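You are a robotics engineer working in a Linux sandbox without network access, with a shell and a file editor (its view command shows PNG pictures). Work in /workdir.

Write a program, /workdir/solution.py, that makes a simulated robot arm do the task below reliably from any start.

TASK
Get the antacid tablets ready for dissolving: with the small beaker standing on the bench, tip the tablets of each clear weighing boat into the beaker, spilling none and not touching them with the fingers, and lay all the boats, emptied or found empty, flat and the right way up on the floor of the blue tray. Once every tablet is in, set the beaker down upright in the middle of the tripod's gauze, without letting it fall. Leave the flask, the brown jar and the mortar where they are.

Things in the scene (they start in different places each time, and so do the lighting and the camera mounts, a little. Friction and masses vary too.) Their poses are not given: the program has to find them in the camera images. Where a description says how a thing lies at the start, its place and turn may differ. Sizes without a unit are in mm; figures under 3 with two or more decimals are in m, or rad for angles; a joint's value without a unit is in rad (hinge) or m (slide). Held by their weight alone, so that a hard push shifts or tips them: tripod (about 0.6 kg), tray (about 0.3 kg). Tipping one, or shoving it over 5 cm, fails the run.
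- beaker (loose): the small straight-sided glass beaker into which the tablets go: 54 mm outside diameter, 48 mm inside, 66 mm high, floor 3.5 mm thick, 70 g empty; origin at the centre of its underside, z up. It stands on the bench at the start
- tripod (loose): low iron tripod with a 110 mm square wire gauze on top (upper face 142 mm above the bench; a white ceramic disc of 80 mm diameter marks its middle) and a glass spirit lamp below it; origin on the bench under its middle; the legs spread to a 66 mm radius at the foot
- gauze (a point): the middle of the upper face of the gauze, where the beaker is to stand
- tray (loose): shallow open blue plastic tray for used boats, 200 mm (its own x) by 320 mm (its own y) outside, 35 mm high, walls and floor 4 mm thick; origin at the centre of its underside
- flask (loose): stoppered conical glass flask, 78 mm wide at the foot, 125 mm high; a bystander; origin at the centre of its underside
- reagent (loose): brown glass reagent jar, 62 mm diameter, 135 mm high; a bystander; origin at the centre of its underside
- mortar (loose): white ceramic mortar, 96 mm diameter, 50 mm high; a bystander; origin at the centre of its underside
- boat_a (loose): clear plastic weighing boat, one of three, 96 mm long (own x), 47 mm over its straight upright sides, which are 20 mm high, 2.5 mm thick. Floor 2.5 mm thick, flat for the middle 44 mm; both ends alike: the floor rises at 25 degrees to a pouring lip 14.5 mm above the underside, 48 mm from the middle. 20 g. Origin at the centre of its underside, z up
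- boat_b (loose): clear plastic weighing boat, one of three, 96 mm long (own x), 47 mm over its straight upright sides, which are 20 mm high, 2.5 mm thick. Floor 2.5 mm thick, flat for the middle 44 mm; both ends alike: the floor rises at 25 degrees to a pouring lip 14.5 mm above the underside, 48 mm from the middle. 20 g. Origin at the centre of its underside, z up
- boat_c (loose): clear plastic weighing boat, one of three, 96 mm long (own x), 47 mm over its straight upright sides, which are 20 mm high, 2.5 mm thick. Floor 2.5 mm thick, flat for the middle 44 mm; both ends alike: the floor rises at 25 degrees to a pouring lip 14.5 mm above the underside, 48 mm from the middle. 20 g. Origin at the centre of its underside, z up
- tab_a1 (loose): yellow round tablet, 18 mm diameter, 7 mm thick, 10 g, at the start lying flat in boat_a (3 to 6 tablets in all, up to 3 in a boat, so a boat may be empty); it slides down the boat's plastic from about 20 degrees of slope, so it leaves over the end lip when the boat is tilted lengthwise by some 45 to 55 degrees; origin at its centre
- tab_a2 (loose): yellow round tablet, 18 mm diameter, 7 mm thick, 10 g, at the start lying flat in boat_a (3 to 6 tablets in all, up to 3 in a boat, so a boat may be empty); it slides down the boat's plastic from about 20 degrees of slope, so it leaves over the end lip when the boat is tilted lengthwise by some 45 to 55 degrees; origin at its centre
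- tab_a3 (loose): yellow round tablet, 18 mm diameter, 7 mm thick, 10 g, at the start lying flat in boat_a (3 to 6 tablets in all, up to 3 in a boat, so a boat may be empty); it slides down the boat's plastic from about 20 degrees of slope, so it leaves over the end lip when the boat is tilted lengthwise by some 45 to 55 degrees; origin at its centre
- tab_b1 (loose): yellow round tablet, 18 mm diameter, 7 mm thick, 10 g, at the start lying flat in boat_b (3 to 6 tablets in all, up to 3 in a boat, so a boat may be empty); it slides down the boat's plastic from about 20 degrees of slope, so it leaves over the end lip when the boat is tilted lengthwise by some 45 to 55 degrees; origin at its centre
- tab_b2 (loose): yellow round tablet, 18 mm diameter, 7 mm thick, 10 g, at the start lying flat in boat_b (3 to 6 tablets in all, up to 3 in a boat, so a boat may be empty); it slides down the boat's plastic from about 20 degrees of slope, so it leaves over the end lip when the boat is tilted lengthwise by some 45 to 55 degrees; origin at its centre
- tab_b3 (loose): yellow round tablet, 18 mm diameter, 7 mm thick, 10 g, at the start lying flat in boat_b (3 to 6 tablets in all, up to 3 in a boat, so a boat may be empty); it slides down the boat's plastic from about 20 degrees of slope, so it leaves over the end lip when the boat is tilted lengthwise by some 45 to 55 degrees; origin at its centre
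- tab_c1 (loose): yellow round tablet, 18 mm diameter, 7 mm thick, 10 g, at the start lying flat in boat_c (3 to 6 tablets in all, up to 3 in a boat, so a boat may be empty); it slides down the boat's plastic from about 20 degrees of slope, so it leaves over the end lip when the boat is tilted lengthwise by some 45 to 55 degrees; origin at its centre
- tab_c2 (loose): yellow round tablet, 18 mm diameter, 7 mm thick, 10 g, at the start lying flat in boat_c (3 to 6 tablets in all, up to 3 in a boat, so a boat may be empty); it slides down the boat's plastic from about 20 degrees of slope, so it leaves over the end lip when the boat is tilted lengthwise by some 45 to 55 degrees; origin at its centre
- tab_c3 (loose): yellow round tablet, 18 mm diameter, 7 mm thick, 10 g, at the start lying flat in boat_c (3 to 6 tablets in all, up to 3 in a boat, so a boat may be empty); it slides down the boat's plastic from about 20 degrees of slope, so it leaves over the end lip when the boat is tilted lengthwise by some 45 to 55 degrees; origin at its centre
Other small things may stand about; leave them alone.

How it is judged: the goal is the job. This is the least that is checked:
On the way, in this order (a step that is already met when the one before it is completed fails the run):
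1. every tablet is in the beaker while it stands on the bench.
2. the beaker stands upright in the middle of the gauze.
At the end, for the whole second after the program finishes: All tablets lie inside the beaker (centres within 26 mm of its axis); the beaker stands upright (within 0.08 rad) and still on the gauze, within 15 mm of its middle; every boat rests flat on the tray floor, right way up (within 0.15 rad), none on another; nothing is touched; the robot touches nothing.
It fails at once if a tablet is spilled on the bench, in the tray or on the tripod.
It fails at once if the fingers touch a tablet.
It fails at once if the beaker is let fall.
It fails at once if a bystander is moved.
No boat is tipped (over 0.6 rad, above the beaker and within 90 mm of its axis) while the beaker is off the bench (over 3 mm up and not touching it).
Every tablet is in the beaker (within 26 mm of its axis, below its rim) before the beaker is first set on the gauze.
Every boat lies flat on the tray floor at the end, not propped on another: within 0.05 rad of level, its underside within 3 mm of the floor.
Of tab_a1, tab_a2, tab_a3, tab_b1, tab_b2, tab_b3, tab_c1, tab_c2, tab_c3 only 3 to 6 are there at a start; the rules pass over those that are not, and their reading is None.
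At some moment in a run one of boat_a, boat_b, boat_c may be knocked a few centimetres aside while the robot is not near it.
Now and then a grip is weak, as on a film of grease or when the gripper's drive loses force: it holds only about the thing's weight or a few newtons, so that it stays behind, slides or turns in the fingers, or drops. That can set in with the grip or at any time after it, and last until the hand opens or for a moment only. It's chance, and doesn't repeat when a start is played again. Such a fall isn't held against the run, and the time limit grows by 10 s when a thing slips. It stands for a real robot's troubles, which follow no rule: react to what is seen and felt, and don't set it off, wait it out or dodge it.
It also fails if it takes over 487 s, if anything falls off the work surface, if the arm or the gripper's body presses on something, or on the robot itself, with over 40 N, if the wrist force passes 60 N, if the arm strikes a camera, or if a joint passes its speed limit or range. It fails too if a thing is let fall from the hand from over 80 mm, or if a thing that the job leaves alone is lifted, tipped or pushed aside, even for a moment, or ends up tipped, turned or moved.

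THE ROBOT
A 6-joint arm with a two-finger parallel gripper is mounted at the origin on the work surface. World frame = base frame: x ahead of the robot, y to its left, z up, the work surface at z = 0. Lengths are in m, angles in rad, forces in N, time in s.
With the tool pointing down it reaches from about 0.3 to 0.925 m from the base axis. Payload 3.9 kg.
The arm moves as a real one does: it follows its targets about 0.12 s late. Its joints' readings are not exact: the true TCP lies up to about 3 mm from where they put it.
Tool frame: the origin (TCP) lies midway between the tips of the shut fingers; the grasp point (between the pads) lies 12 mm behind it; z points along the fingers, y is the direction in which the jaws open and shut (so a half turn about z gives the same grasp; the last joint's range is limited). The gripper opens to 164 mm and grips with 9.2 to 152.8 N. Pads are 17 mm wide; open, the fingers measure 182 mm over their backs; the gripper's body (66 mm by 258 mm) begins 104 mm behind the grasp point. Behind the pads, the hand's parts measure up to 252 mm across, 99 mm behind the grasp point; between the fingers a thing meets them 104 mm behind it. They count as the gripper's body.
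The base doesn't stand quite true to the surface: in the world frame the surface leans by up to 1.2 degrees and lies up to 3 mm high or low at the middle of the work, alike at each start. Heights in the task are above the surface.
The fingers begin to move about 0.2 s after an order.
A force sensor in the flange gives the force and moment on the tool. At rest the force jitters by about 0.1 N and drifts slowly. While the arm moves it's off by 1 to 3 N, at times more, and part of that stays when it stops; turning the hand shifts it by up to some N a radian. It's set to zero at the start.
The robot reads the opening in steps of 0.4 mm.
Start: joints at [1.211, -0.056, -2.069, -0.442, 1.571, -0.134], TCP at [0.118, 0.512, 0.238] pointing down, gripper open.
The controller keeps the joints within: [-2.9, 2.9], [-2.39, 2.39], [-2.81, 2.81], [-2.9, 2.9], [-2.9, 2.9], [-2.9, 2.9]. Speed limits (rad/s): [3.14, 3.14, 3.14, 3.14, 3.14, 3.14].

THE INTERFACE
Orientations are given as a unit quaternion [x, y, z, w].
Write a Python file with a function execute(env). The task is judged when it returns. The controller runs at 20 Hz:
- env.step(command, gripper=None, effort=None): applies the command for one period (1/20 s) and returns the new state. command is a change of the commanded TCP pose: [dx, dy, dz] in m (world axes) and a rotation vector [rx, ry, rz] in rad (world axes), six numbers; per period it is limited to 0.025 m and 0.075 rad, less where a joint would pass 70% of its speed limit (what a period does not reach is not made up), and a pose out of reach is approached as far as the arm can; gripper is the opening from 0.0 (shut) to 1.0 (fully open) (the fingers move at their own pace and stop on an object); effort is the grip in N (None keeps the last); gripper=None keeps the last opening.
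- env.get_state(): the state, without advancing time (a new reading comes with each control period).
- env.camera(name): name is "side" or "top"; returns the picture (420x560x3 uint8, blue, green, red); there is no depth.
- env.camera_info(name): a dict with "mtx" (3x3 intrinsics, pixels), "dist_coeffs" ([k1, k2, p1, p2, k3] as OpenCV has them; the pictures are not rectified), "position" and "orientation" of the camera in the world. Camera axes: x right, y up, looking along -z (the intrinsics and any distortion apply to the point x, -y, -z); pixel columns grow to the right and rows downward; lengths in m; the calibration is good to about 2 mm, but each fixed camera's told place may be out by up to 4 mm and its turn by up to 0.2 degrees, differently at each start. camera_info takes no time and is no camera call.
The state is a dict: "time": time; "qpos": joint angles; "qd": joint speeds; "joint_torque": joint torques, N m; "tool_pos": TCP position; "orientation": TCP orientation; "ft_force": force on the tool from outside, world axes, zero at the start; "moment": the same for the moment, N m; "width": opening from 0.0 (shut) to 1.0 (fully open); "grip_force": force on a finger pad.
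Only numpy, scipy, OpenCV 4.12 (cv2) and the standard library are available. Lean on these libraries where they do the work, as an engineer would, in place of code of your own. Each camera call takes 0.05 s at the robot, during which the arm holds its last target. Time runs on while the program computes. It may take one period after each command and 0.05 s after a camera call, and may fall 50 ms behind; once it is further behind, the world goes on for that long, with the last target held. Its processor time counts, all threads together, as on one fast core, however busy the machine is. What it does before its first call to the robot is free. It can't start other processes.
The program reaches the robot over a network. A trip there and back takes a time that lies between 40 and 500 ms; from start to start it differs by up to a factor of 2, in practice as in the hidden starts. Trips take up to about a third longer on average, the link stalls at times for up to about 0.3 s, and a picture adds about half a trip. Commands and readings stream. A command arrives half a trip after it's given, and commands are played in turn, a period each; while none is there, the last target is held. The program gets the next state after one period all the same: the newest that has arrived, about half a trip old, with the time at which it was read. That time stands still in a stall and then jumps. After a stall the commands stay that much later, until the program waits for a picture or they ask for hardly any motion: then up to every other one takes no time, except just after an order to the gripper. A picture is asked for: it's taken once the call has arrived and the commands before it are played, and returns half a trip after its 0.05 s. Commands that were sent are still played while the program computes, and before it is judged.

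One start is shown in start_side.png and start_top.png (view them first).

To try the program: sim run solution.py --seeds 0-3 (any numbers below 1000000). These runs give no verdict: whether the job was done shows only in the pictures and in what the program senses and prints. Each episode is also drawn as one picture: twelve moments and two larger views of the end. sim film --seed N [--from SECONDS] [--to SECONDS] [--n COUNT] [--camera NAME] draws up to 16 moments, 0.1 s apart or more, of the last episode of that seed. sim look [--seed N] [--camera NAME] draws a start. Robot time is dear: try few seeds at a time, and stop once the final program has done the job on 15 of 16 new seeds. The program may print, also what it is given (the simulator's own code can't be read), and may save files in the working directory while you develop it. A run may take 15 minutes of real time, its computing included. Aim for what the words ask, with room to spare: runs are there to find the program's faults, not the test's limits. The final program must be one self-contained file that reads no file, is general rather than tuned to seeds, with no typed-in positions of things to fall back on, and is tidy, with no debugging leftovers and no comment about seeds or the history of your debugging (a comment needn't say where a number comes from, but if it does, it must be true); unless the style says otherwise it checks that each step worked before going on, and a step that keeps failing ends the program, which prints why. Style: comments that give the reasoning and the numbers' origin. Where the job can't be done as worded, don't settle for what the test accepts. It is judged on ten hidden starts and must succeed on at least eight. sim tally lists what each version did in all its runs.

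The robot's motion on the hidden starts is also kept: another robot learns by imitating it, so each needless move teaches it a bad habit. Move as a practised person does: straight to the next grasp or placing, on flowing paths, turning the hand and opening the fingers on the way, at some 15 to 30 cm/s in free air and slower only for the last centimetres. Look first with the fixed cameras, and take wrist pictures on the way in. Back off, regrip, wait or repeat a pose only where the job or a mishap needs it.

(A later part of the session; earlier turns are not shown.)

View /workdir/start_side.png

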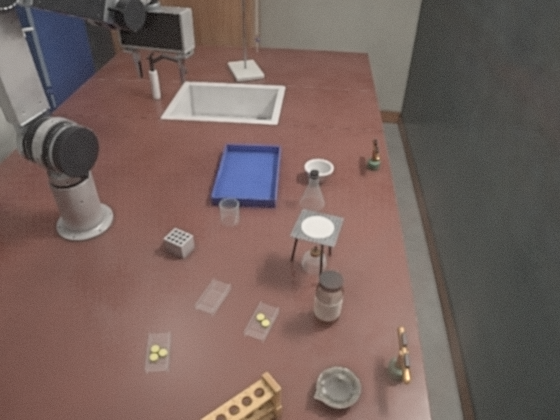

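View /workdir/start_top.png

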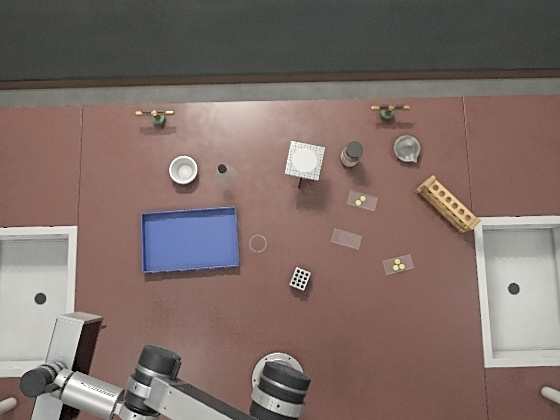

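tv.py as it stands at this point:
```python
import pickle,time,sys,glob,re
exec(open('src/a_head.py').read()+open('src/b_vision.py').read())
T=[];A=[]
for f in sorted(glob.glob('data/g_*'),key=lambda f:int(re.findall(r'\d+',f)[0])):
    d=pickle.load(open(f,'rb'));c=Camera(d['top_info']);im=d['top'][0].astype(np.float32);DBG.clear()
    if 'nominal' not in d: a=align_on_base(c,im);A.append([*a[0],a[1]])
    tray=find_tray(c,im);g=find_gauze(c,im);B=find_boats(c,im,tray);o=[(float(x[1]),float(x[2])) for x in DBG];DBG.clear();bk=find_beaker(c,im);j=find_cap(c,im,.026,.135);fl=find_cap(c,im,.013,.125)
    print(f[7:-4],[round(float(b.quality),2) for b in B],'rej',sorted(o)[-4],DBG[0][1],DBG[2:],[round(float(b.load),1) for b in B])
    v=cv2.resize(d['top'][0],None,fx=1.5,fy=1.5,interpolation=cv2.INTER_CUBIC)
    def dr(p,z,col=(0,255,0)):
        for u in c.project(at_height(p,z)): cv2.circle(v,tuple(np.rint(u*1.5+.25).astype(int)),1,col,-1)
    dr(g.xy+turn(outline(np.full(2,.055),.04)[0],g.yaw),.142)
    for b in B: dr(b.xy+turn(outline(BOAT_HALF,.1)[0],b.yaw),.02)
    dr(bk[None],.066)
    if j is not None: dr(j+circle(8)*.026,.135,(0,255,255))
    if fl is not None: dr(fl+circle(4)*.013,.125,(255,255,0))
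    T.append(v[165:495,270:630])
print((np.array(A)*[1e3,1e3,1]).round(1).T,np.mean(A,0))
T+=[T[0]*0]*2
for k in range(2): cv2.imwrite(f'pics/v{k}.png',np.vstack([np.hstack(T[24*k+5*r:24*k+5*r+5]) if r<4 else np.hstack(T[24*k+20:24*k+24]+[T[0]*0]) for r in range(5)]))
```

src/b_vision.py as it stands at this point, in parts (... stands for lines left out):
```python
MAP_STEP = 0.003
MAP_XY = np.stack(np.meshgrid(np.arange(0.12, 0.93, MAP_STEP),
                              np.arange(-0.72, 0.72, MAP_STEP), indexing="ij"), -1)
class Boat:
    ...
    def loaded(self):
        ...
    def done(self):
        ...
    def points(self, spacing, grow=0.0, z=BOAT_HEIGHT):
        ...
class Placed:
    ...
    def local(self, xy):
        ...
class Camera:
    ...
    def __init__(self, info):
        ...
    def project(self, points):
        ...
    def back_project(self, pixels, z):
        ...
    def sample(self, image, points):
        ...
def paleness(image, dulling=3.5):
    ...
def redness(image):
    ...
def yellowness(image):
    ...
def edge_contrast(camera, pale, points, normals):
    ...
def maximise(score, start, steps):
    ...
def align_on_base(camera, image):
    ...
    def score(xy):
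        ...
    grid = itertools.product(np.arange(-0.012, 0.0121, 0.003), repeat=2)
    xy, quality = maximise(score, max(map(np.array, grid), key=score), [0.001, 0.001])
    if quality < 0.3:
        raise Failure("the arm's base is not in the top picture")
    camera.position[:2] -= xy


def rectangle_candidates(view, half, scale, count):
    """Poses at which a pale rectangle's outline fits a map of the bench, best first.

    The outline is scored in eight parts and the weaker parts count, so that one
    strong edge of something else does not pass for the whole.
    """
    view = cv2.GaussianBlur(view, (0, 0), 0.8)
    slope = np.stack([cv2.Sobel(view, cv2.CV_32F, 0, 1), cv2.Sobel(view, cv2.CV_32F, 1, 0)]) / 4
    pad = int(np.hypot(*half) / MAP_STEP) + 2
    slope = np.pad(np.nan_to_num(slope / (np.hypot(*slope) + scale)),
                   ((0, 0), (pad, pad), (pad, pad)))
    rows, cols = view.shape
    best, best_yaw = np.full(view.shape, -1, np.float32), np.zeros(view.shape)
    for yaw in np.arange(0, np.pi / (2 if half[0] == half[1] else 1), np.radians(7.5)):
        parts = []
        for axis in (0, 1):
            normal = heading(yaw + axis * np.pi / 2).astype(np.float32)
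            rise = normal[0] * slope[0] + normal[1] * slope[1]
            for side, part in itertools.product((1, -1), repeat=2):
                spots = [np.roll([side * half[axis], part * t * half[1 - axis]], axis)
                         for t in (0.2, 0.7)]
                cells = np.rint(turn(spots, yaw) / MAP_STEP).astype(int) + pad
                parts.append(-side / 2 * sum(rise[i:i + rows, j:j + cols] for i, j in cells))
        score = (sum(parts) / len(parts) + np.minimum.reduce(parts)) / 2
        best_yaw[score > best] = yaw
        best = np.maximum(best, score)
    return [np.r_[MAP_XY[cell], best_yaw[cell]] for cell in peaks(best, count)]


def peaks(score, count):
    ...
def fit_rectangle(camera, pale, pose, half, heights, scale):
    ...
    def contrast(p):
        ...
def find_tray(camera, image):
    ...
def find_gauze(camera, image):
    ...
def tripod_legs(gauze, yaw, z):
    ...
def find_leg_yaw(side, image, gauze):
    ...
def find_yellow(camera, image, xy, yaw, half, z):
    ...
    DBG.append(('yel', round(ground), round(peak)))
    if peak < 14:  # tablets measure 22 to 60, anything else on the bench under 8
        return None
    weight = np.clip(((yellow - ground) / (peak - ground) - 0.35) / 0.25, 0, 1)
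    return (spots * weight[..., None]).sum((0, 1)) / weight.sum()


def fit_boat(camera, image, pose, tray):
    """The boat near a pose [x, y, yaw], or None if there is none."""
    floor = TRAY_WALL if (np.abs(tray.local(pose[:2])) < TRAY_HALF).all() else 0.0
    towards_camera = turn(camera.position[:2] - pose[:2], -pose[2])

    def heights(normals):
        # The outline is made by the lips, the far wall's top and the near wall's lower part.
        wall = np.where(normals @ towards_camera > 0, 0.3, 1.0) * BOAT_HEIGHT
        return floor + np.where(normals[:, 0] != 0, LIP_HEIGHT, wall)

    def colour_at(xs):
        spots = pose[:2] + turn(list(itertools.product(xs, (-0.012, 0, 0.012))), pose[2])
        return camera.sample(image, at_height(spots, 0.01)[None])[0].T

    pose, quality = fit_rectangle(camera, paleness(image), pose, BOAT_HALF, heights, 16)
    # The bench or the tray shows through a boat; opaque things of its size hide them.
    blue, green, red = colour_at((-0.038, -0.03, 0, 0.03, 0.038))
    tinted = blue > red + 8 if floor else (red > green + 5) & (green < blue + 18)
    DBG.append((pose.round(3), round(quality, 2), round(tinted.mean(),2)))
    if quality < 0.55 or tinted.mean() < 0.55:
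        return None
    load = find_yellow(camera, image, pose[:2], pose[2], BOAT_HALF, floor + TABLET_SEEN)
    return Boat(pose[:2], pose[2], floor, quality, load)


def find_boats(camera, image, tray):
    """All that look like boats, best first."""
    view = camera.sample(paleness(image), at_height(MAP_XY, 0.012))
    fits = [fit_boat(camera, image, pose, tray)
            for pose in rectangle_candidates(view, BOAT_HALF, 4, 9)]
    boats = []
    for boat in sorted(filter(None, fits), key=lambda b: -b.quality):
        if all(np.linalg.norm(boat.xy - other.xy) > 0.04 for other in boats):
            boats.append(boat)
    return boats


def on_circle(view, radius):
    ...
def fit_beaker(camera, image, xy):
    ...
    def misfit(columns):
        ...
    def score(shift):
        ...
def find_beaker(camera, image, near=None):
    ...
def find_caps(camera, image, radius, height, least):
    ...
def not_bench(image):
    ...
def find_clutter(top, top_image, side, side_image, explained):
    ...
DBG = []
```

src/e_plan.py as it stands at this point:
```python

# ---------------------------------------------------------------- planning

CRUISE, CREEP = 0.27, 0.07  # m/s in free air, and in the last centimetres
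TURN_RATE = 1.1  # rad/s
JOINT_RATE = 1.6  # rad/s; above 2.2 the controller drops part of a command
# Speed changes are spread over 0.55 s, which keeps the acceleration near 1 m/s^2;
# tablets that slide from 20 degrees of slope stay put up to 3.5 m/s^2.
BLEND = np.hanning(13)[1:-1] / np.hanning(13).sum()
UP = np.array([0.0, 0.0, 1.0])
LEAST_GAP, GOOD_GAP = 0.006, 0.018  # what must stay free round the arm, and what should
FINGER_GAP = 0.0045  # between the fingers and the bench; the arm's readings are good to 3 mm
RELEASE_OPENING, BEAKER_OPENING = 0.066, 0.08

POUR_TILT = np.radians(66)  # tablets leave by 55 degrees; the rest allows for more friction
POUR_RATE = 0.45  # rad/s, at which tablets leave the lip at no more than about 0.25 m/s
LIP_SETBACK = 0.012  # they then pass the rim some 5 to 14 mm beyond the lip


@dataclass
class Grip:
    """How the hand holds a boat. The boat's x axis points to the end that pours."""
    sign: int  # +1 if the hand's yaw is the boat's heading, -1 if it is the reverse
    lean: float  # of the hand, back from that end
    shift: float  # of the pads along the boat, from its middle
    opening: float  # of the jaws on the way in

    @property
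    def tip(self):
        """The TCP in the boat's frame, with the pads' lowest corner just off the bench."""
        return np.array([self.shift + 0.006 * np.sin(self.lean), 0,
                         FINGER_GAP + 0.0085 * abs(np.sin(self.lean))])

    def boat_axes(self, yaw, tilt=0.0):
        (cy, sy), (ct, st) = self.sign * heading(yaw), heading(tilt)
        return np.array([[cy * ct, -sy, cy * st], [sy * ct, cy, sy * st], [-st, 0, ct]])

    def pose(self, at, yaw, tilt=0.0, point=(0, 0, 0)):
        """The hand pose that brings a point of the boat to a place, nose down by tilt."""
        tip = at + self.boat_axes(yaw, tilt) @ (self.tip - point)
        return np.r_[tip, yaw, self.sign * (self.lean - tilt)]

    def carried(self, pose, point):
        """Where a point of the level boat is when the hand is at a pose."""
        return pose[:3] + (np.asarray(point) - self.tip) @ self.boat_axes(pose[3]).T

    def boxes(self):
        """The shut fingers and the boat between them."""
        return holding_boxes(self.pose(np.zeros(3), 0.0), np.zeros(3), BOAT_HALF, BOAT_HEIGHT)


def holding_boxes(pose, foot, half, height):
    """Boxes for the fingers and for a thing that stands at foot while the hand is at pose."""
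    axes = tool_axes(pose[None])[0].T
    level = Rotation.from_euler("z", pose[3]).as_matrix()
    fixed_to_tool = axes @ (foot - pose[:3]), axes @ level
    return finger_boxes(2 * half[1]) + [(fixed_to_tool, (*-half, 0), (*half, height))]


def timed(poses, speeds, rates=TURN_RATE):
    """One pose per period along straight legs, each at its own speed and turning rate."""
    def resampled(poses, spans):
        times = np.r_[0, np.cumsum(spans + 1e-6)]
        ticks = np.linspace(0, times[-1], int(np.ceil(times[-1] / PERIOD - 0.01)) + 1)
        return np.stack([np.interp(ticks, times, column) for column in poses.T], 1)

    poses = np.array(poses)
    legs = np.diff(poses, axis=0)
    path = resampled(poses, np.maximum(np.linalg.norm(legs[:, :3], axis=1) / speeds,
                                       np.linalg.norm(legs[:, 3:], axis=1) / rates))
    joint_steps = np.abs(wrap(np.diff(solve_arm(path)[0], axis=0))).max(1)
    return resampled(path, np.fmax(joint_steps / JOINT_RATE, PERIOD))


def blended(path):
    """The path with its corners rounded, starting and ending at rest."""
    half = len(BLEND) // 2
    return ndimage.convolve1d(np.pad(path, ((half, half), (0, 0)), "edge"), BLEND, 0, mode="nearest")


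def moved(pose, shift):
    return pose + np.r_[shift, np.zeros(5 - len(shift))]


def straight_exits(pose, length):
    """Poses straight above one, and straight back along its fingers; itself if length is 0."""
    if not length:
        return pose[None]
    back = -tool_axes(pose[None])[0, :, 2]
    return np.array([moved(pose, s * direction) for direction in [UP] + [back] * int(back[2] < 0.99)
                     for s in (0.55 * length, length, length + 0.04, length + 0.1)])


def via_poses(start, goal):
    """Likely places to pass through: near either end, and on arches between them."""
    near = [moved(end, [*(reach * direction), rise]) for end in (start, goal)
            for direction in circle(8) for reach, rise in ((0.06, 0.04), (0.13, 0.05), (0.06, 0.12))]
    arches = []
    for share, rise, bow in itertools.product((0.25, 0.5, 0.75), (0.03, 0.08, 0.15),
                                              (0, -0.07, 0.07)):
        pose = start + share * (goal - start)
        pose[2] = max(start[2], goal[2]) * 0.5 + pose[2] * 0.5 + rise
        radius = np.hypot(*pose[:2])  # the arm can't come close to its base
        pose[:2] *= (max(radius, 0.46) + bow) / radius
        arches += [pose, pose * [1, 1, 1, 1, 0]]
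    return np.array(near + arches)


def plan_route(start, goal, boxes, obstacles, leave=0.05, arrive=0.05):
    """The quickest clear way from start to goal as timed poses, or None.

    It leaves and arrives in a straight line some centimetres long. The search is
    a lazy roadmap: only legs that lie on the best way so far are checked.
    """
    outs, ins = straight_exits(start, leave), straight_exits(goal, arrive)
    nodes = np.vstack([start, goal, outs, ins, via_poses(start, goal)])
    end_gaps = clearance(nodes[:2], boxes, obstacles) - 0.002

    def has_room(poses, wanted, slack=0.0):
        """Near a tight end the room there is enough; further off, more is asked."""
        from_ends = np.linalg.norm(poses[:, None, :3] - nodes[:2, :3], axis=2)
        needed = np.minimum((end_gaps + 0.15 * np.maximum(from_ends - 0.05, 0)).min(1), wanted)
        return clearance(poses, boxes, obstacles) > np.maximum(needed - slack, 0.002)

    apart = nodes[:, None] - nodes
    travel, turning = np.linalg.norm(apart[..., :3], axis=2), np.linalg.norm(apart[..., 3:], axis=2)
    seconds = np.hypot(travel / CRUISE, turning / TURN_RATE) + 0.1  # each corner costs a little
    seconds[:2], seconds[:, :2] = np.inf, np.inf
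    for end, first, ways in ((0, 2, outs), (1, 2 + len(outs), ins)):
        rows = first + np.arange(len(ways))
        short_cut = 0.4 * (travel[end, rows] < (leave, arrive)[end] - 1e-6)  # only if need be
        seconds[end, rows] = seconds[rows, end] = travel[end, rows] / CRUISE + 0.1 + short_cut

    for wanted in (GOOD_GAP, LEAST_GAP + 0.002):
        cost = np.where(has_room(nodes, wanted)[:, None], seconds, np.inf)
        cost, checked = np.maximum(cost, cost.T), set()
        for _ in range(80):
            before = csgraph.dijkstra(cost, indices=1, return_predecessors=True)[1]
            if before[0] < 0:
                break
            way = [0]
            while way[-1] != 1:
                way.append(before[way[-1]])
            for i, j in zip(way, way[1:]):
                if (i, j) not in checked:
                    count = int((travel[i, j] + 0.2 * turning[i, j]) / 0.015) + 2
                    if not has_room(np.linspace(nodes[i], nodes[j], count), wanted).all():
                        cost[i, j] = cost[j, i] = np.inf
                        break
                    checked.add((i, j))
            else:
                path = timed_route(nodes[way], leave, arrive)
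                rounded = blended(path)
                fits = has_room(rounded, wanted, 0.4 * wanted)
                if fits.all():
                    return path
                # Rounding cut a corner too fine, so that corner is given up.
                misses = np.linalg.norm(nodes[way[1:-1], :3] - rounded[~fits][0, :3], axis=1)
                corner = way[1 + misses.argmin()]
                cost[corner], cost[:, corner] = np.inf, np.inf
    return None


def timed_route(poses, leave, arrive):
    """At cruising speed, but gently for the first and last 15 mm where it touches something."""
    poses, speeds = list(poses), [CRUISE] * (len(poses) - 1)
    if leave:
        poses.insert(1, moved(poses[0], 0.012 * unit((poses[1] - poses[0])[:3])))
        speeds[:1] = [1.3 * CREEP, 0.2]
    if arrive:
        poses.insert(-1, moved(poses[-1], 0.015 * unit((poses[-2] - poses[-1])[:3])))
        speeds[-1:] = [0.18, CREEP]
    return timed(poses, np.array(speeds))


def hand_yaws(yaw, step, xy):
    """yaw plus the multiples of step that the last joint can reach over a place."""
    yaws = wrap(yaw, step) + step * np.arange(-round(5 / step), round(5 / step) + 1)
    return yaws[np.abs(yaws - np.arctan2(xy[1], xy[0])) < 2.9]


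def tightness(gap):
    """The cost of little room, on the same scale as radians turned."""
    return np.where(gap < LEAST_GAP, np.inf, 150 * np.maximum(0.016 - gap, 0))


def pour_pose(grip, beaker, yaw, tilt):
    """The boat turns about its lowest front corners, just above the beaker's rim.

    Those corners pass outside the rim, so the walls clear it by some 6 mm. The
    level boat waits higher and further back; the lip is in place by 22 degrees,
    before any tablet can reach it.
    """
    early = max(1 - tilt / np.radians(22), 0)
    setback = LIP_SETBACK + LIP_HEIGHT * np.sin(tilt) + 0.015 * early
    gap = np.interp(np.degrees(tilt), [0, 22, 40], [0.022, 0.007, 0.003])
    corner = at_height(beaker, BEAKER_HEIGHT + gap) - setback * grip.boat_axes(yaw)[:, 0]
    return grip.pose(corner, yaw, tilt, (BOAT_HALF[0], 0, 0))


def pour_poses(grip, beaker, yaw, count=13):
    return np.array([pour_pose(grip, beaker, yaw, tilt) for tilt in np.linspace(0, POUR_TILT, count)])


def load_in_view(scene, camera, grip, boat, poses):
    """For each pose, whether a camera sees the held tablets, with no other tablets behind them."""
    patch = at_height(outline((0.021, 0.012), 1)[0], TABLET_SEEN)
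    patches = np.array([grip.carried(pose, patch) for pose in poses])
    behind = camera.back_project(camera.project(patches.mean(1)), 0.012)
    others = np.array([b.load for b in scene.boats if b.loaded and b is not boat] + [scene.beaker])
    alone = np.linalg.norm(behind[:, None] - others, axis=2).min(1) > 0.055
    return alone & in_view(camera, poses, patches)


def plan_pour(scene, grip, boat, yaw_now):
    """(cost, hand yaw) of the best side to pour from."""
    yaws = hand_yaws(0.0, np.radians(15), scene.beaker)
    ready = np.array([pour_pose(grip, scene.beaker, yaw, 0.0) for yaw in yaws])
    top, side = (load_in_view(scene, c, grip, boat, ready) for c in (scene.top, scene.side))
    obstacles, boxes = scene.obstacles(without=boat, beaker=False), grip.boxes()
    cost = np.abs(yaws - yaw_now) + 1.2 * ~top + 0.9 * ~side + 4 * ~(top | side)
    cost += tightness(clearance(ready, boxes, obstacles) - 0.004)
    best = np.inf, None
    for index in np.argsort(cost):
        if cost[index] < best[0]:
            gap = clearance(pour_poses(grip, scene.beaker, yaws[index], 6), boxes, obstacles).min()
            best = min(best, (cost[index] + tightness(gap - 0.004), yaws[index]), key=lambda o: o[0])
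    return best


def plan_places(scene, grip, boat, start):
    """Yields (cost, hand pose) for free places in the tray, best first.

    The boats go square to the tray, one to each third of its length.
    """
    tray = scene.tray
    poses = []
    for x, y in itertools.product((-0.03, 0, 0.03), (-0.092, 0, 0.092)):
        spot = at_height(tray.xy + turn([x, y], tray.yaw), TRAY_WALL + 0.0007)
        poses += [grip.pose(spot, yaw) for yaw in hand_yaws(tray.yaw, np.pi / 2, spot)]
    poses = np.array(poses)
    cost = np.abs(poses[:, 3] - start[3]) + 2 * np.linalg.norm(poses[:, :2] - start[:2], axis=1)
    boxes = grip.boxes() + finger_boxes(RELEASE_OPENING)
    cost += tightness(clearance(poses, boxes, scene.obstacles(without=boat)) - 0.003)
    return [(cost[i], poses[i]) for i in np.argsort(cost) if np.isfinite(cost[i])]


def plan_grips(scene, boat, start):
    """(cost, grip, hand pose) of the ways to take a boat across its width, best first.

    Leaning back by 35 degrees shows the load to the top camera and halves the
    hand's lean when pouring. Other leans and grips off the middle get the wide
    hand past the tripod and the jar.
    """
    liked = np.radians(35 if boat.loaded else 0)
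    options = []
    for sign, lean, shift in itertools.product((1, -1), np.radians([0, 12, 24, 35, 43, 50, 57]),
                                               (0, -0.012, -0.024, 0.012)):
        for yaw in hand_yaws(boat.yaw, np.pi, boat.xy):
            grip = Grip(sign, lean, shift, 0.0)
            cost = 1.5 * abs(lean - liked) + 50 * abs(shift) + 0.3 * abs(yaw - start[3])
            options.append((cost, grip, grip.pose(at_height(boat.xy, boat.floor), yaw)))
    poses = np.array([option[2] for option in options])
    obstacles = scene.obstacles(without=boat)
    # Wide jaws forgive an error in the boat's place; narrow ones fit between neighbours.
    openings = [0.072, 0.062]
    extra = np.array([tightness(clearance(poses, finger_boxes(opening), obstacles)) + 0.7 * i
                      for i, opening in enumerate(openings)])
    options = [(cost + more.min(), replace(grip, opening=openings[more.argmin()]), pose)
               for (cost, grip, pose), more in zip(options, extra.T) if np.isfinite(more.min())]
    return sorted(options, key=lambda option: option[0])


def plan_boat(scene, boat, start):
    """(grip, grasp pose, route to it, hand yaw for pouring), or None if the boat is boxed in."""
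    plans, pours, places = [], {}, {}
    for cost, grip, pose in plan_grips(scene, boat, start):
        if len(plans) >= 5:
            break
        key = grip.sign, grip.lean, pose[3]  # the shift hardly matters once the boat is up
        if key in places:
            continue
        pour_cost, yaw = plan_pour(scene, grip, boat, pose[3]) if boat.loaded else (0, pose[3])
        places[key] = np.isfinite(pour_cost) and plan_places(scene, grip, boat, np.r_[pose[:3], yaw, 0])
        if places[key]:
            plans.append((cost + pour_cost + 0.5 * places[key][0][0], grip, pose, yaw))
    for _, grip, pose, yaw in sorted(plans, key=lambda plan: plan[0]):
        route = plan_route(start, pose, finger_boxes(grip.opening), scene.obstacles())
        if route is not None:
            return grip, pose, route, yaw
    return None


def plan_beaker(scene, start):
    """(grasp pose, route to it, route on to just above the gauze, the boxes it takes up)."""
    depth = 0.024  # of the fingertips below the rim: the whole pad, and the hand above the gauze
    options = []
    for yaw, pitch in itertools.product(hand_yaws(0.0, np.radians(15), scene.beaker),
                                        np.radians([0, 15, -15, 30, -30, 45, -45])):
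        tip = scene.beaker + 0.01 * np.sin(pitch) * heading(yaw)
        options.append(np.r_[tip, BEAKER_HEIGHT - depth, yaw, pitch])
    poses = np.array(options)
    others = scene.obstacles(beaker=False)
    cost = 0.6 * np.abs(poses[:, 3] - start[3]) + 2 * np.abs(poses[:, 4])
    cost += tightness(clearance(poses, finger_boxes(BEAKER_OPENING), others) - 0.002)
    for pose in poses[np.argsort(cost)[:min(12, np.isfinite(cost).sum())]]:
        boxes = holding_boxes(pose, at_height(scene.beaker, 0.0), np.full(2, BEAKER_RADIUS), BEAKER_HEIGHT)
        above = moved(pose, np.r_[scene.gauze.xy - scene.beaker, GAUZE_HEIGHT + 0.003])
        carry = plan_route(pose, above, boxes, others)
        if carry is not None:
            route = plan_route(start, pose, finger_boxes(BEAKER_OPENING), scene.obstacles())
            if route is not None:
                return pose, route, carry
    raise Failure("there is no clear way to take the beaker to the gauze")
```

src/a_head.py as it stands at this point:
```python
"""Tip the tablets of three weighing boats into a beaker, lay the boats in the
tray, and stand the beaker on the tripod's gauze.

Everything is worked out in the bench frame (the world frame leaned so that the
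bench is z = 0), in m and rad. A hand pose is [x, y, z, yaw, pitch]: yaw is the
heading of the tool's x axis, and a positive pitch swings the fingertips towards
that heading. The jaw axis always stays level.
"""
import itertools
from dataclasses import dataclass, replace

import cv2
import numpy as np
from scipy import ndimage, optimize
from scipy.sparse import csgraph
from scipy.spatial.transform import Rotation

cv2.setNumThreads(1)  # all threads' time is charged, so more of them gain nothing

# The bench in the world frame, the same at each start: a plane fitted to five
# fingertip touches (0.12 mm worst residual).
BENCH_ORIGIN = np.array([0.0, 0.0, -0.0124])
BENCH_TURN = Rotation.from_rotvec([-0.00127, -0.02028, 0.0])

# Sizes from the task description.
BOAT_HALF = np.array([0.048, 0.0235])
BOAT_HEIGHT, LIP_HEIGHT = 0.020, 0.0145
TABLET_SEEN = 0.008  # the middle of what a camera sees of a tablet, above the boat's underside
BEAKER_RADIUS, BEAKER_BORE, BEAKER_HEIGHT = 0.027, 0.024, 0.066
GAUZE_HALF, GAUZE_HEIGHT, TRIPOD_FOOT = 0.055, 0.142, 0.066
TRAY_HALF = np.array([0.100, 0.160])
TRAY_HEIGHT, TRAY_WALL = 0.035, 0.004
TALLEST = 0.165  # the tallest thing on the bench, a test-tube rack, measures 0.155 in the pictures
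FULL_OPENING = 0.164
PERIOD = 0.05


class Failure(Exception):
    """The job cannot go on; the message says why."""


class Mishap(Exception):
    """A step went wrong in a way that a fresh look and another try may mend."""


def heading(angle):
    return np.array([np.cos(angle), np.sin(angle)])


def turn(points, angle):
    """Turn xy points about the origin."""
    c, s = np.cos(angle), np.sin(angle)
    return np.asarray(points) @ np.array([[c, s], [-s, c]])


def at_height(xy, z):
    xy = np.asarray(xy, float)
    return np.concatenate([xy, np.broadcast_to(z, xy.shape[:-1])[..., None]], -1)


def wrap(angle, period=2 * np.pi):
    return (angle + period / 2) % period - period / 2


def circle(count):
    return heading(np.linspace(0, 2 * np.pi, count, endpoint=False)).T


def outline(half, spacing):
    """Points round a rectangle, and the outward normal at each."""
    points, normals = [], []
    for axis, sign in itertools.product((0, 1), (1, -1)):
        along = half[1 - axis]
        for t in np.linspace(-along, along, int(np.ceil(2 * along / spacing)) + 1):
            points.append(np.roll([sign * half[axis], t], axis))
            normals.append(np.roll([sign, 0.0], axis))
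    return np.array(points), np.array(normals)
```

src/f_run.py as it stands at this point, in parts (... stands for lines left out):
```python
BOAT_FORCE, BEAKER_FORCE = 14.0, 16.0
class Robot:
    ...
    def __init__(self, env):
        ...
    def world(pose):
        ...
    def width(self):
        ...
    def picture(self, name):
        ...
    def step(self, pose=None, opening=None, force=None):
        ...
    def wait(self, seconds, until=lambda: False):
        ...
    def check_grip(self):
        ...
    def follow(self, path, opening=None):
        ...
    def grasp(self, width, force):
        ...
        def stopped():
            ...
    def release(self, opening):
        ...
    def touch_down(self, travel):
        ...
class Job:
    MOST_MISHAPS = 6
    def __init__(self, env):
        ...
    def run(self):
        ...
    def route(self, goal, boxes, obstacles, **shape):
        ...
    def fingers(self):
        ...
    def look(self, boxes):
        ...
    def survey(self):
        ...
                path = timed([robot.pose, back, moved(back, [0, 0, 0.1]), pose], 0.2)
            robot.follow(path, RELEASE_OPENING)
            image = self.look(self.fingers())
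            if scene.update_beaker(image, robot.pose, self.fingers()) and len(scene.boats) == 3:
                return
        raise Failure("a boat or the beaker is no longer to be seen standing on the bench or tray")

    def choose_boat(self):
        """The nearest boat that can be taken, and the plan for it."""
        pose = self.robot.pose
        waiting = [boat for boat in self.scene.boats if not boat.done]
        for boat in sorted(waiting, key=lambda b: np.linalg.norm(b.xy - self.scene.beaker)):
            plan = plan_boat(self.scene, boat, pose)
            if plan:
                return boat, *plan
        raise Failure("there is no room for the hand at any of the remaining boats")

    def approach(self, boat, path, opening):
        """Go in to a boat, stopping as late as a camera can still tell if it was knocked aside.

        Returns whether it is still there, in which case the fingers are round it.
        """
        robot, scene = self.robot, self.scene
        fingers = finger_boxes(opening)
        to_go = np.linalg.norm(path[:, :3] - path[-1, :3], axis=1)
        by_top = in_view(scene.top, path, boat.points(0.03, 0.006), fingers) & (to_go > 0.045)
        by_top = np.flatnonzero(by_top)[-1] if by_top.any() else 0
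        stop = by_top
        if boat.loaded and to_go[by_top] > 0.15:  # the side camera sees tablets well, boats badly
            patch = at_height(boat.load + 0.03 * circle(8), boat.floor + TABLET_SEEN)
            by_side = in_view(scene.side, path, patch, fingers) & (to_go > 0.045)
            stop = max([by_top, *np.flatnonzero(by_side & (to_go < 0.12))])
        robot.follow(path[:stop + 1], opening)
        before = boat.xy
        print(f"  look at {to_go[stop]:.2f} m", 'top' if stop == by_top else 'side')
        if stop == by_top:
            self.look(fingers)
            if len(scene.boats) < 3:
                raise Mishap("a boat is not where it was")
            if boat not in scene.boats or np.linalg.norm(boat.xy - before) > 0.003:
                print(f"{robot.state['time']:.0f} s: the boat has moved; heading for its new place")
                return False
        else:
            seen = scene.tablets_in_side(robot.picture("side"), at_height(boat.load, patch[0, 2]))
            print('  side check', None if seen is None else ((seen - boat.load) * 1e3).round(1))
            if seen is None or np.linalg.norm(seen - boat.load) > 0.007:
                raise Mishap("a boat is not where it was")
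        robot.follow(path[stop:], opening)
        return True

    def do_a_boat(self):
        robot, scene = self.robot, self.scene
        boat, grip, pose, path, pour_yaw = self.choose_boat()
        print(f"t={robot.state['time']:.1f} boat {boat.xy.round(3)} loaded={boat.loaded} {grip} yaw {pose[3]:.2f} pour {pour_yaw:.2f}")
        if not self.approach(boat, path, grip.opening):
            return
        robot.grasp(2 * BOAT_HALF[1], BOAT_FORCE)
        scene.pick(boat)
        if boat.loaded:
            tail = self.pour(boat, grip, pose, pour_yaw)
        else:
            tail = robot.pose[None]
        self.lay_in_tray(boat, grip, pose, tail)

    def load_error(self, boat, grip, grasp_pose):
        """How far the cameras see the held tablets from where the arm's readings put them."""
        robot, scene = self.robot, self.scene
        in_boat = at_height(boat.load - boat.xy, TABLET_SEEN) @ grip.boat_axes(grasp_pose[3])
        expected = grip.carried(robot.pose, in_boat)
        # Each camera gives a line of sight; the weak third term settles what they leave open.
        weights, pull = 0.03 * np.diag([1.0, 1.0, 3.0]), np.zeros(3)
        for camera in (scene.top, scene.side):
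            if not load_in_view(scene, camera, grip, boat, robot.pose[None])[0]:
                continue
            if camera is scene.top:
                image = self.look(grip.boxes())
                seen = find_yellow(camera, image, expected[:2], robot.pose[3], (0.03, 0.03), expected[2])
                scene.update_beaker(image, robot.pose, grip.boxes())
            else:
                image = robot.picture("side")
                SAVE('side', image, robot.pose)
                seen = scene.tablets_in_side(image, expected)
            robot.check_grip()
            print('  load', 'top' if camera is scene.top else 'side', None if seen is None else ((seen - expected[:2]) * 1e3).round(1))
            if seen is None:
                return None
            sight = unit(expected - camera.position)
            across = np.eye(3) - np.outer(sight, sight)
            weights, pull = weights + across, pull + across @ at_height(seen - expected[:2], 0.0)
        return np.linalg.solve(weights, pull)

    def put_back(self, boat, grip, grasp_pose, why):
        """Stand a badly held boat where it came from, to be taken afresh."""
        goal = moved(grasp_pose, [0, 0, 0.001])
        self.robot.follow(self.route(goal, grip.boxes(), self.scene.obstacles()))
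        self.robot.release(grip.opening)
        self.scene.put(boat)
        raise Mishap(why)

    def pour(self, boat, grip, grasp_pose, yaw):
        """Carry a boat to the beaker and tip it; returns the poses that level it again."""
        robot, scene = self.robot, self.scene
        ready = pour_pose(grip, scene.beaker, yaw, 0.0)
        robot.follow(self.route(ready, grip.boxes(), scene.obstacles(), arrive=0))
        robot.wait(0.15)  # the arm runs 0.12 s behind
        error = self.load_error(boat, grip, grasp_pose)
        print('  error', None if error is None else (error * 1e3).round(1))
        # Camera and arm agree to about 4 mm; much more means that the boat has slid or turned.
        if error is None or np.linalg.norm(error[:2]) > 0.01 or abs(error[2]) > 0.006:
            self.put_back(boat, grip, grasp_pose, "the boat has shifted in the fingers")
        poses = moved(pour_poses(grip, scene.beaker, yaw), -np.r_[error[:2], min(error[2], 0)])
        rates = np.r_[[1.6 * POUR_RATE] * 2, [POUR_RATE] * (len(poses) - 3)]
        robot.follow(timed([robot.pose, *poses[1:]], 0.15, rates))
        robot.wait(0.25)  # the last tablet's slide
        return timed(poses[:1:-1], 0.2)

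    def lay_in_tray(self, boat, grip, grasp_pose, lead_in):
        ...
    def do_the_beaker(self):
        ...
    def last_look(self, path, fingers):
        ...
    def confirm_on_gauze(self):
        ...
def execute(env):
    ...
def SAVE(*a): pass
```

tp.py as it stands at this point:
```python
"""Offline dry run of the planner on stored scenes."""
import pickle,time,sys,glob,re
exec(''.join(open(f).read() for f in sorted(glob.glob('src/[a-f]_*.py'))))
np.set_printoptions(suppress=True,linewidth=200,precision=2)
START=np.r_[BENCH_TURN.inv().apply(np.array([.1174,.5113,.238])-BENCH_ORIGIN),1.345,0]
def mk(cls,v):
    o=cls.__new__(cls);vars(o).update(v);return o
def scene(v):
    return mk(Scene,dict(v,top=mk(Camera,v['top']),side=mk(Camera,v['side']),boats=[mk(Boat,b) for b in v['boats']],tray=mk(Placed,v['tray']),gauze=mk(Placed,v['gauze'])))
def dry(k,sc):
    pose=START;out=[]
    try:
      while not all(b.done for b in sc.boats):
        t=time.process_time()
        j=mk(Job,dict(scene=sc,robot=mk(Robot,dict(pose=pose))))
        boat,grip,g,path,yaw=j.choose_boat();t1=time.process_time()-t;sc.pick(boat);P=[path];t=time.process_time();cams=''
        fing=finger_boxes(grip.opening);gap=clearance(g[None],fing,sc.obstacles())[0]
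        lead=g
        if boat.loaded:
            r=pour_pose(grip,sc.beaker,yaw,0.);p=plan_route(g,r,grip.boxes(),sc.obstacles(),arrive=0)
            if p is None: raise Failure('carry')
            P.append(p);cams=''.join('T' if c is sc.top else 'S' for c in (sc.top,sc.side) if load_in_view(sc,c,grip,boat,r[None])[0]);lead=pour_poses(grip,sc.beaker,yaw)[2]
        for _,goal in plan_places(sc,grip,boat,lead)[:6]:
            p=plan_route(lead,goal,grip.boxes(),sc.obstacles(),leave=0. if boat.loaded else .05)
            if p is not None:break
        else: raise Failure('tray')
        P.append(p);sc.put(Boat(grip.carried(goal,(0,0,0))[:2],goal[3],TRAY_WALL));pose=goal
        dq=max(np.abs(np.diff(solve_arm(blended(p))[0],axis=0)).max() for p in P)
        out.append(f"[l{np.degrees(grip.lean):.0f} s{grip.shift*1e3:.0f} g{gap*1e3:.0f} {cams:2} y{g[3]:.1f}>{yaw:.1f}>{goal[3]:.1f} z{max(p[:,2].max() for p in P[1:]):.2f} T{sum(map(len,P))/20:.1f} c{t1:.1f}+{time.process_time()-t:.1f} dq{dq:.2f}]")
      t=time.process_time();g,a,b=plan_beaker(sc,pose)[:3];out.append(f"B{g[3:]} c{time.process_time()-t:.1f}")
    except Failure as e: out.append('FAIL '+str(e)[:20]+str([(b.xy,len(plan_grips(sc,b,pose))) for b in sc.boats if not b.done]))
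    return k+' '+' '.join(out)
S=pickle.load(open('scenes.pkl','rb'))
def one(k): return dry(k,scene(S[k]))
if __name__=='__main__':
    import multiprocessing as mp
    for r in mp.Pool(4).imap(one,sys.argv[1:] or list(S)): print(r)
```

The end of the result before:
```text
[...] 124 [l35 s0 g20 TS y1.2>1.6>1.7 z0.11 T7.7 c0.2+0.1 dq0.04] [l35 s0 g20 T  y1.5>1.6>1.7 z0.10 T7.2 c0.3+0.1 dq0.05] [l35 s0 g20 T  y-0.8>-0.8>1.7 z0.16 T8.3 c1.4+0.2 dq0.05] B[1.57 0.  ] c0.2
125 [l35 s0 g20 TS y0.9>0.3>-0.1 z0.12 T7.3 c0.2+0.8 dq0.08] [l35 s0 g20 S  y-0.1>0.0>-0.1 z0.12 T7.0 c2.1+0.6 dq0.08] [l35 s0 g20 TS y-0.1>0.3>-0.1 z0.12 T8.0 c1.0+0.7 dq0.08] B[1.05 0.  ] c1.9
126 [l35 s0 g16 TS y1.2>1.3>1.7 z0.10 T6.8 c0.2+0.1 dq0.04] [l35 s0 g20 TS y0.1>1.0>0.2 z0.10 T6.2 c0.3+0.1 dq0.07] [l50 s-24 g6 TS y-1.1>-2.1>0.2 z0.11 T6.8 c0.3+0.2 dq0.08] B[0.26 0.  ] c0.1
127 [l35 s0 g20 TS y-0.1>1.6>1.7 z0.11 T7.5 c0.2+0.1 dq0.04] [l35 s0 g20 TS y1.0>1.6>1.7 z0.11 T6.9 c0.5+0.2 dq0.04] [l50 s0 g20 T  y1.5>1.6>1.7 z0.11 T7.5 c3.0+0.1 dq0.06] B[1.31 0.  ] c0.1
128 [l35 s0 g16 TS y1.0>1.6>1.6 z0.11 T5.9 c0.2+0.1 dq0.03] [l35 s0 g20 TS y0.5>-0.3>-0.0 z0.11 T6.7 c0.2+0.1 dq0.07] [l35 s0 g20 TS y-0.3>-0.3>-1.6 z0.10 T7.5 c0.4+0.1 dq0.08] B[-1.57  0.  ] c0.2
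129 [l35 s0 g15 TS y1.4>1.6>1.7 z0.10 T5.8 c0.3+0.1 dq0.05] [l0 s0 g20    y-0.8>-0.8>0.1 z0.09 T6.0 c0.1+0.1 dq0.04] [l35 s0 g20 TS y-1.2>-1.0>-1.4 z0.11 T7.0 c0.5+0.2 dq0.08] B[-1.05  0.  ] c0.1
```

```bash
cd /workdir; python3 - <<'E'
s=open('src/b_vision.py').read()
s=s.replace("def rectangle_candidates(view, half, scale, count):","def rectangle_candidates(view, half, scale, count, allowed=True):")
s=s.replace("for cell in peaks(best, count)]","for cell in peaks(np.where(allowed, best, -1), count)]")
s=s.replace('''    view = camera.sample(paleness(image), at_height(MAP_XY, 0.012))
    fits = [fit_boat(camera, image, pose, tray)
            for pose in rectangle_candidates(view, BOAT_HALF, 4, 9)]
''','''    spots = at_height(MAP_XY, 0.012)
    tinted = np.logical_or(*tints(*cv2.split(camera.sample(image, spots))))
    allowed = cv2.blur(tinted.astype(np.float32), (21, 21)) > 0.5
    candidates = rectangle_candidates(camera.sample(paleness(image), spots), BOAT_HALF, 4, 7, allowed)
    fits = [fit_boat(camera, image, pose, tray) for pose in candidates]
''')
s=s.replace('''    blue, green, red = colour_at((-0.038, -0.03, 0, 0.03, 0.038))
    tinted = blue > red + 8 if floor else (red > green + 5) & (green < blue + 18)
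''','''    spots = itertools.product((-0.038, -0.03, 0, 0.03, 0.038), (-0.012, 0, 0.012))
    spots = at_height(pose[:2] + turn(list(spots), pose[2]), 0.01)
    tinted = tints(*camera.sample(image, spots[None])[0].T)[floor > 0]
''')
a=s.index("    def colour_at");b=s.index("    pose, quality = fit_rectangle(camera, paleness")
s=s[:a]+s[b:]
s=s.replace("def fit_boat(",'''def tints(blue, green, red):
    """Whether colours have the bench's red, and whether the tray's blue."""
    return (red > green + 5) & (green < blue + 18), blue > red + 8


def fit_boat(''')
open('src/b_vision.py','w').write(s)

s=open('src/e_plan.py').read()
s=s.replace('''                    if not has_room(np.linspace(nodes[i], nodes[j], count), wanted).all():
                        cost[i, j] = cost[j, i] = np.inf
''','''                    leg = np.linspace(nodes[i], nodes[j], count)
                    blocked = leg[~has_room(leg, wanted)]
                    if len(blocked):
                        cost[i, j] = cost[j, i] = np.inf
                        cost += doubt(blocked[len(blocked) // 2], checked)
''')
s=s.replace('''    for wanted in (GOOD_GAP''','''    def doubt(pose, checked):
        """Seconds added to the unchecked legs that pass near a blocked pose."""
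        offsets = (nodes - pose) * [1, 1, 1, 0.08, 0.15]
        dots = offsets @ offsets.T
        own = np.diag(dots)[:, None]
        lengths = own + own.T - 2 * dots + 1e-12
        share = np.clip((own - dots) / lengths, 0, 1)
        extra = 0.5 * np.exp(-(own - 2 * share * (own - dots) + share ** 2 * lengths) / 0.025 ** 2)
        for leg in checked:
            extra[leg] = extra[leg[::-1]] = 0
        return extra

    for wanted in (GOOD_GAP''')
s=s.replace('''    opening: float  # of the jaws on the way in
''','''    opening: float  # of the jaws on the way in
    endwise: bool = False  # held by its ends instead, with x across it, just to move it

    @property
    def half(self):
        return BOAT_HALF[::-1] if self.endwise else BOAT_HALF
''').replace("np.zeros(3), BOAT_HALF, BOAT_HEIGHT)","np.zeros(3), self.half, BOAT_HEIGHT)")
a=s.index("def plan_grips");b=s.index("def plan_boat")
s=s[:a]+'''def plan_grips(scene, boat, start, endwise=False):
    """(cost, grip, hand pose) of the ways to take a boat, best first.

    Leaning back by 35 degrees shows the load to the top camera and halves the
    hand's lean when pouring. Other leans and grips off the middle get the wide
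    hand past the tripod and the jar.
    """
    liked = np.radians(35 if boat.loaded and not endwise else 0)
    shifts = (0,) if endwise else (0, -0.012, -0.024, 0.012)
    options = []
    for sign, lean, shift, yaw in itertools.product(
            (1, -1), np.radians([0, 12, 24, 35, 43, 50, 57]), shifts,
            hand_yaws(boat.yaw + endwise * np.pi / 2, np.pi, boat.xy)):
        grip = Grip(sign, lean, shift, 0.0, endwise)
        cost = 1.5 * abs(lean - liked) + 50 * abs(shift) + 0.3 * abs(yaw - start[3])
        options.append((cost, grip, grip.pose(at_height(boat.xy, boat.floor), yaw)))
    poses = np.array([option[2] for option in options])
    obstacles = scene.obstacles(without=boat)
    # Wide jaws forgive an error in the boat's place; narrow ones fit between neighbours.
    openings = 2 * grip.half[1] + np.array([0.025, 0.015])
    extra = np.array([tightness(clearance(poses, finger_boxes(opening), obstacles)) + 0.7 * i
                      for i, opening in enumerate(openings)])
    options = [(cost + more.min(), replace(grip, opening=openings[more.argmin()]), pose)
               for (cost, grip, pose), more in zip(options, extra.T) if np.isfinite(more.min())]
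    return sorted(options, key=lambda option: option[0])


def plan_move_out(scene, boat, start):
    """For a boat that can't be taken across: (grip by its ends, route to it, route to open bench)."""
    obstacles = scene.obstacles(without=boat)
    spots = MAP_XY[::7, ::7].reshape(-1, 2)
    spots = spots[(np.abs(np.hypot(*spots.T) - 0.54) < 0.1)
                  & (np.abs(scene.tray.local(spots)) > TRAY_HALF).any(1)]
    for high, room in ((0.0, 0.075), (0.08, 0.16)):  # for the fingers, and for the hand's body
        spots = spots[KDTree(obstacles[obstacles[:, 2] > high, :2]).query(spots)[0] > room]
    spots = spots[np.argsort(np.linalg.norm(spots - boat.xy, axis=1))]
    for (_, grip, pose), spot in itertools.product(plan_grips(scene, boat, start, True)[:4],
                                                   spots[:12:4]):
        goal = moved(pose, np.r_[spot - boat.xy, 0.0007 - boat.floor])
        carry = plan_route(pose, goal, grip.boxes(), obstacles)
        if carry is not None:
            route = plan_route(start, pose, finger_boxes(grip.opening), scene.obstacles())
            if route is not None:
                return grip, route, carry
    return None


'''+s[b:]
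s=s.replace('''        route = plan_route(start, pose, finger_boxes(grip.opening), scene.obstacles())
        if route is not None:
            return grip, pose, route, yaw
''','''        route = plan_route(start, pose, finger_boxes(grip.opening), scene.obstacles())
        if route is not None and not boat.loaded:
            return grip, route, None
        if route is not None:
            carry = plan_route(pose, pour_pose(grip, scene.beaker, yaw, 0.0), grip.boxes(),
                               scene.obstacles(without=boat), arrive=0)
            if carry is not None:
                return grip, route, carry
''').replace('"""(grip, grasp pose, route to it, hand yaw for pouring), or None if the boat is boxed in."""','"""(grip, route to the boat, route on to the beaker if loaded), or None if it is boxed in."""')
s=s.replace("    end_gaps = clearance(nodes[:2], boxes, obstacles) - 0.002\n","    end_gaps = clearance(nodes[:2], boxes, obstacles) - 0.002\n    if end_gaps[1] < 0.001:\n        return None\n")
open('src/e_plan.py','w').write(s)
s=open('src/a_head.py').read().replace("from scipy.spatial.tr","from scipy.spatial import KDTree\nfrom scipy.spatial.tr");open('src/a_head.py','w').write(s)

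s=open('src/f_run.py').read()
a=s.index("    def choose_boat");b=s.index("    def approach")
s=s[:a]+'''    def choose_boat(self):
        """The boat nearest the beaker that can be taken, and the plan for it."""
        waiting = [boat for boat in self.scene.boats if not boat.done]
        waiting.sort(key=lambda boat: np.linalg.norm(boat.xy - self.scene.beaker))
        for planner, boat in itertools.product((plan_boat, plan_move_out), waiting):
            plan = planner(self.scene, boat, self.robot.pose)
            if plan:
                return boat, *plan
        raise Failure("there is no room for the hand at any of the remaining boats")

'''+s[b:]
a=s.index("        boat, grip, pose, path, pour_yaw =");b=s.index("    def load_error")
s=s[:a]+'''        boat, grip, path, carry = self.choose_boat()
        pose = path[-1]
        print(f"t={robot.state['time']:.1f} boat {boat.xy.round(3)} loaded={boat.loaded} lean {np.degrees(grip.lean):.0f} shift {grip.shift} open {grip.opening:.3f} end {grip.endwise} yaw {pose[3]:.2f} pour {carry[-1, 3] if carry is not None else 0:.2f}")
        if not self.approach(boat, path, grip.opening):
            return
        robot.grasp(2 * grip.half[1], BOAT_FORCE)
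        scene.pick(boat)
        if carry is not None:
            robot.follow(carry)
        if grip.endwise:
            robot.release(grip.opening)
            shift = (robot.pose - pose)[:2]
            load = boat.load + shift if boat.loaded else None
            scene.put(replace(boat, xy=boat.xy + shift, floor=0.0, load=load))
        else:
            lead_in = self.pour(boat, grip, pose) if boat.loaded else pose[None]
            self.lay_in_tray(boat, grip, pose, lead_in)

'''+s[b:]
s=s.replace('''    def pour(self, boat, grip, grasp_pose, yaw):
        """Carry a boat to the beaker and tip it; returns the poses that level it again."""
        robot, scene = self.robot, self.scene
        ready = pour_pose(grip, scene.beaker, yaw, 0.0)
        robot.follow(self.route(ready, grip.boxes(), scene.obstacles(), arrive=0))
''','''    def pour(self, boat, grip, grasp_pose):
        """Tip a boat that is held beside the beaker; returns the poses that level it again."""
        robot, scene = self.robot, self.scene
        yaw = robot.pose[3]
''')
open('src/f_run.py','w').write(s)
s=open('tp.py').read()
s=s.replace("boat,grip,g,path,yaw=j.choose_boat();","boat,grip,path,carry=j.choose_boat();g=path[-1];yaw=g[3] if carry is None else carry[-1,3];")
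s=s.replace("        lead=g\n","        lead=g\n        if grip.endwise:\n            sh=(carry[-1]-g)[:2];sc.put(replace(boat,xy=boat.xy+sh,load=boat.load+sh if boat.loaded else None));pose=carry[-1];out.append(f'ENDWISE {sh} c{t1:.1f}');continue\n")
s=s.replace("p=plan_route(g,r,grip.boxes(),sc.obstacles(),arrive=0)","p=carry")
open('tp.py','w').write(s)
E
python3 ts.py | awk '{print $1,$4,$5,$6,$7,$8}' | tr '\n' ';'; OMP_NUM_THREADS=1 OPENBLAS_NUM_THREADS=1 python3 tp.py
```

```text
00 [1.0, 1.0, 1.0] [0.66 0.48];01 [1.0, 1.0, 1.0] [0.83 0.4;02 [1.0, 1.0, 0.57] [0.57 0.55];03 [1.0, 1.0, 1.0] [0.67 0.48];04 [1.0, 1.0, 1.0] [0.77 0.45];05 [1.0, 1.0, 1.0] [0.8 0.71];06 [1.0, 1.0, 1.0] [0.88 0.6;07 [1.0, 1.0, 1.0] [0.58 0.49];08 [1.0, 1.0, 1.0] [0.8 0.56];09 [1.0, 1.0, 1.0] [0.71 0.51];10 [1.0, 1.0, 1.0] [0.88 0.45];11 [1.0, 1.0, 1.0] [0.26 0.13];12 [1.0, 1.0, 1.0] [0.71 0.66];13 [1.0, 1.0, 1.0] [0.6 0.55];14 [1.0, 1.0, 1.0] [0.86 0.85];15 [1.0, 1.0, 0.94] [0.49 0.46];100 [1.0, 1.0, 1.0] [0.75 0.37];101 [1.0, 1.0, 1.0] [0.82 0.69];102 [1.0, 1.0, 0.97] [0.67 0.62];103 [1.0, 1.0, 1.0] [0.86 0.34];104 [1.0, 1.0, 0.99] [0.9 0.61];105 [1.0, 1.0, 1.0] [0.83] [[0.89,;106 [1.0, 1.0, 1.0] [0.72 0.59];107 [1.0, 1.0, 1.0] [0.77 0.51];108 [1.0, 1.0, 1.0] [0.32 0.25];109 [1.0, 1.0, 1.0] [0.79 0.57];110 [1.0, 0.98, 0.94] [0.76 0.58];111 [1.0, 1.0, 1.0] [0.83 0.55];112 [1.0, 1.0, 1.0] [0.52 0.49];113 [1.0, 1.0, 1.0] [0.67 0.31];114 [1.0, 1.0, 1.0] [0.65 0.55];115 [1.0, 1.0, 1.0] [0.86 0.5;116 [1.0, 1.0, 1.0] [0.8 0.29];117 [1.0, 1.0, 1.0] [0.67 0.49];118 [1.0, 1.0, 1.0] [0.82 0.41];119 [1.0, 1.0, 1.0] [0.82 0.61];120 [1.0, 1.0, 1.0] [0.75] [[0.99,;121 [1.0, 1.0, 1.0] [0.44 0.37];122 [1.0, 1.0, 1.0] [0.53 0.31];123 [1.0, 1.0, 1.0] [0.9 0.4];124 [1.0, 0.99, 0.94] [0.84 0.61];125 [1.0, 1.0, 1.0] [0.8 0.34];126 [1.0, 1.0, 1.0] [0.56 0.35];127 [1.0, 1.0, 1.0] [0.56 0.54];128 [1.0, 1.0, 1.0] [0.76 0.62];129 [1.0, 1.0, 1.0] [0.82 0.6;
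Still running in the background as job /tmp/bash_jobs.1000/c84082f5fa89 (pid 7701).
```

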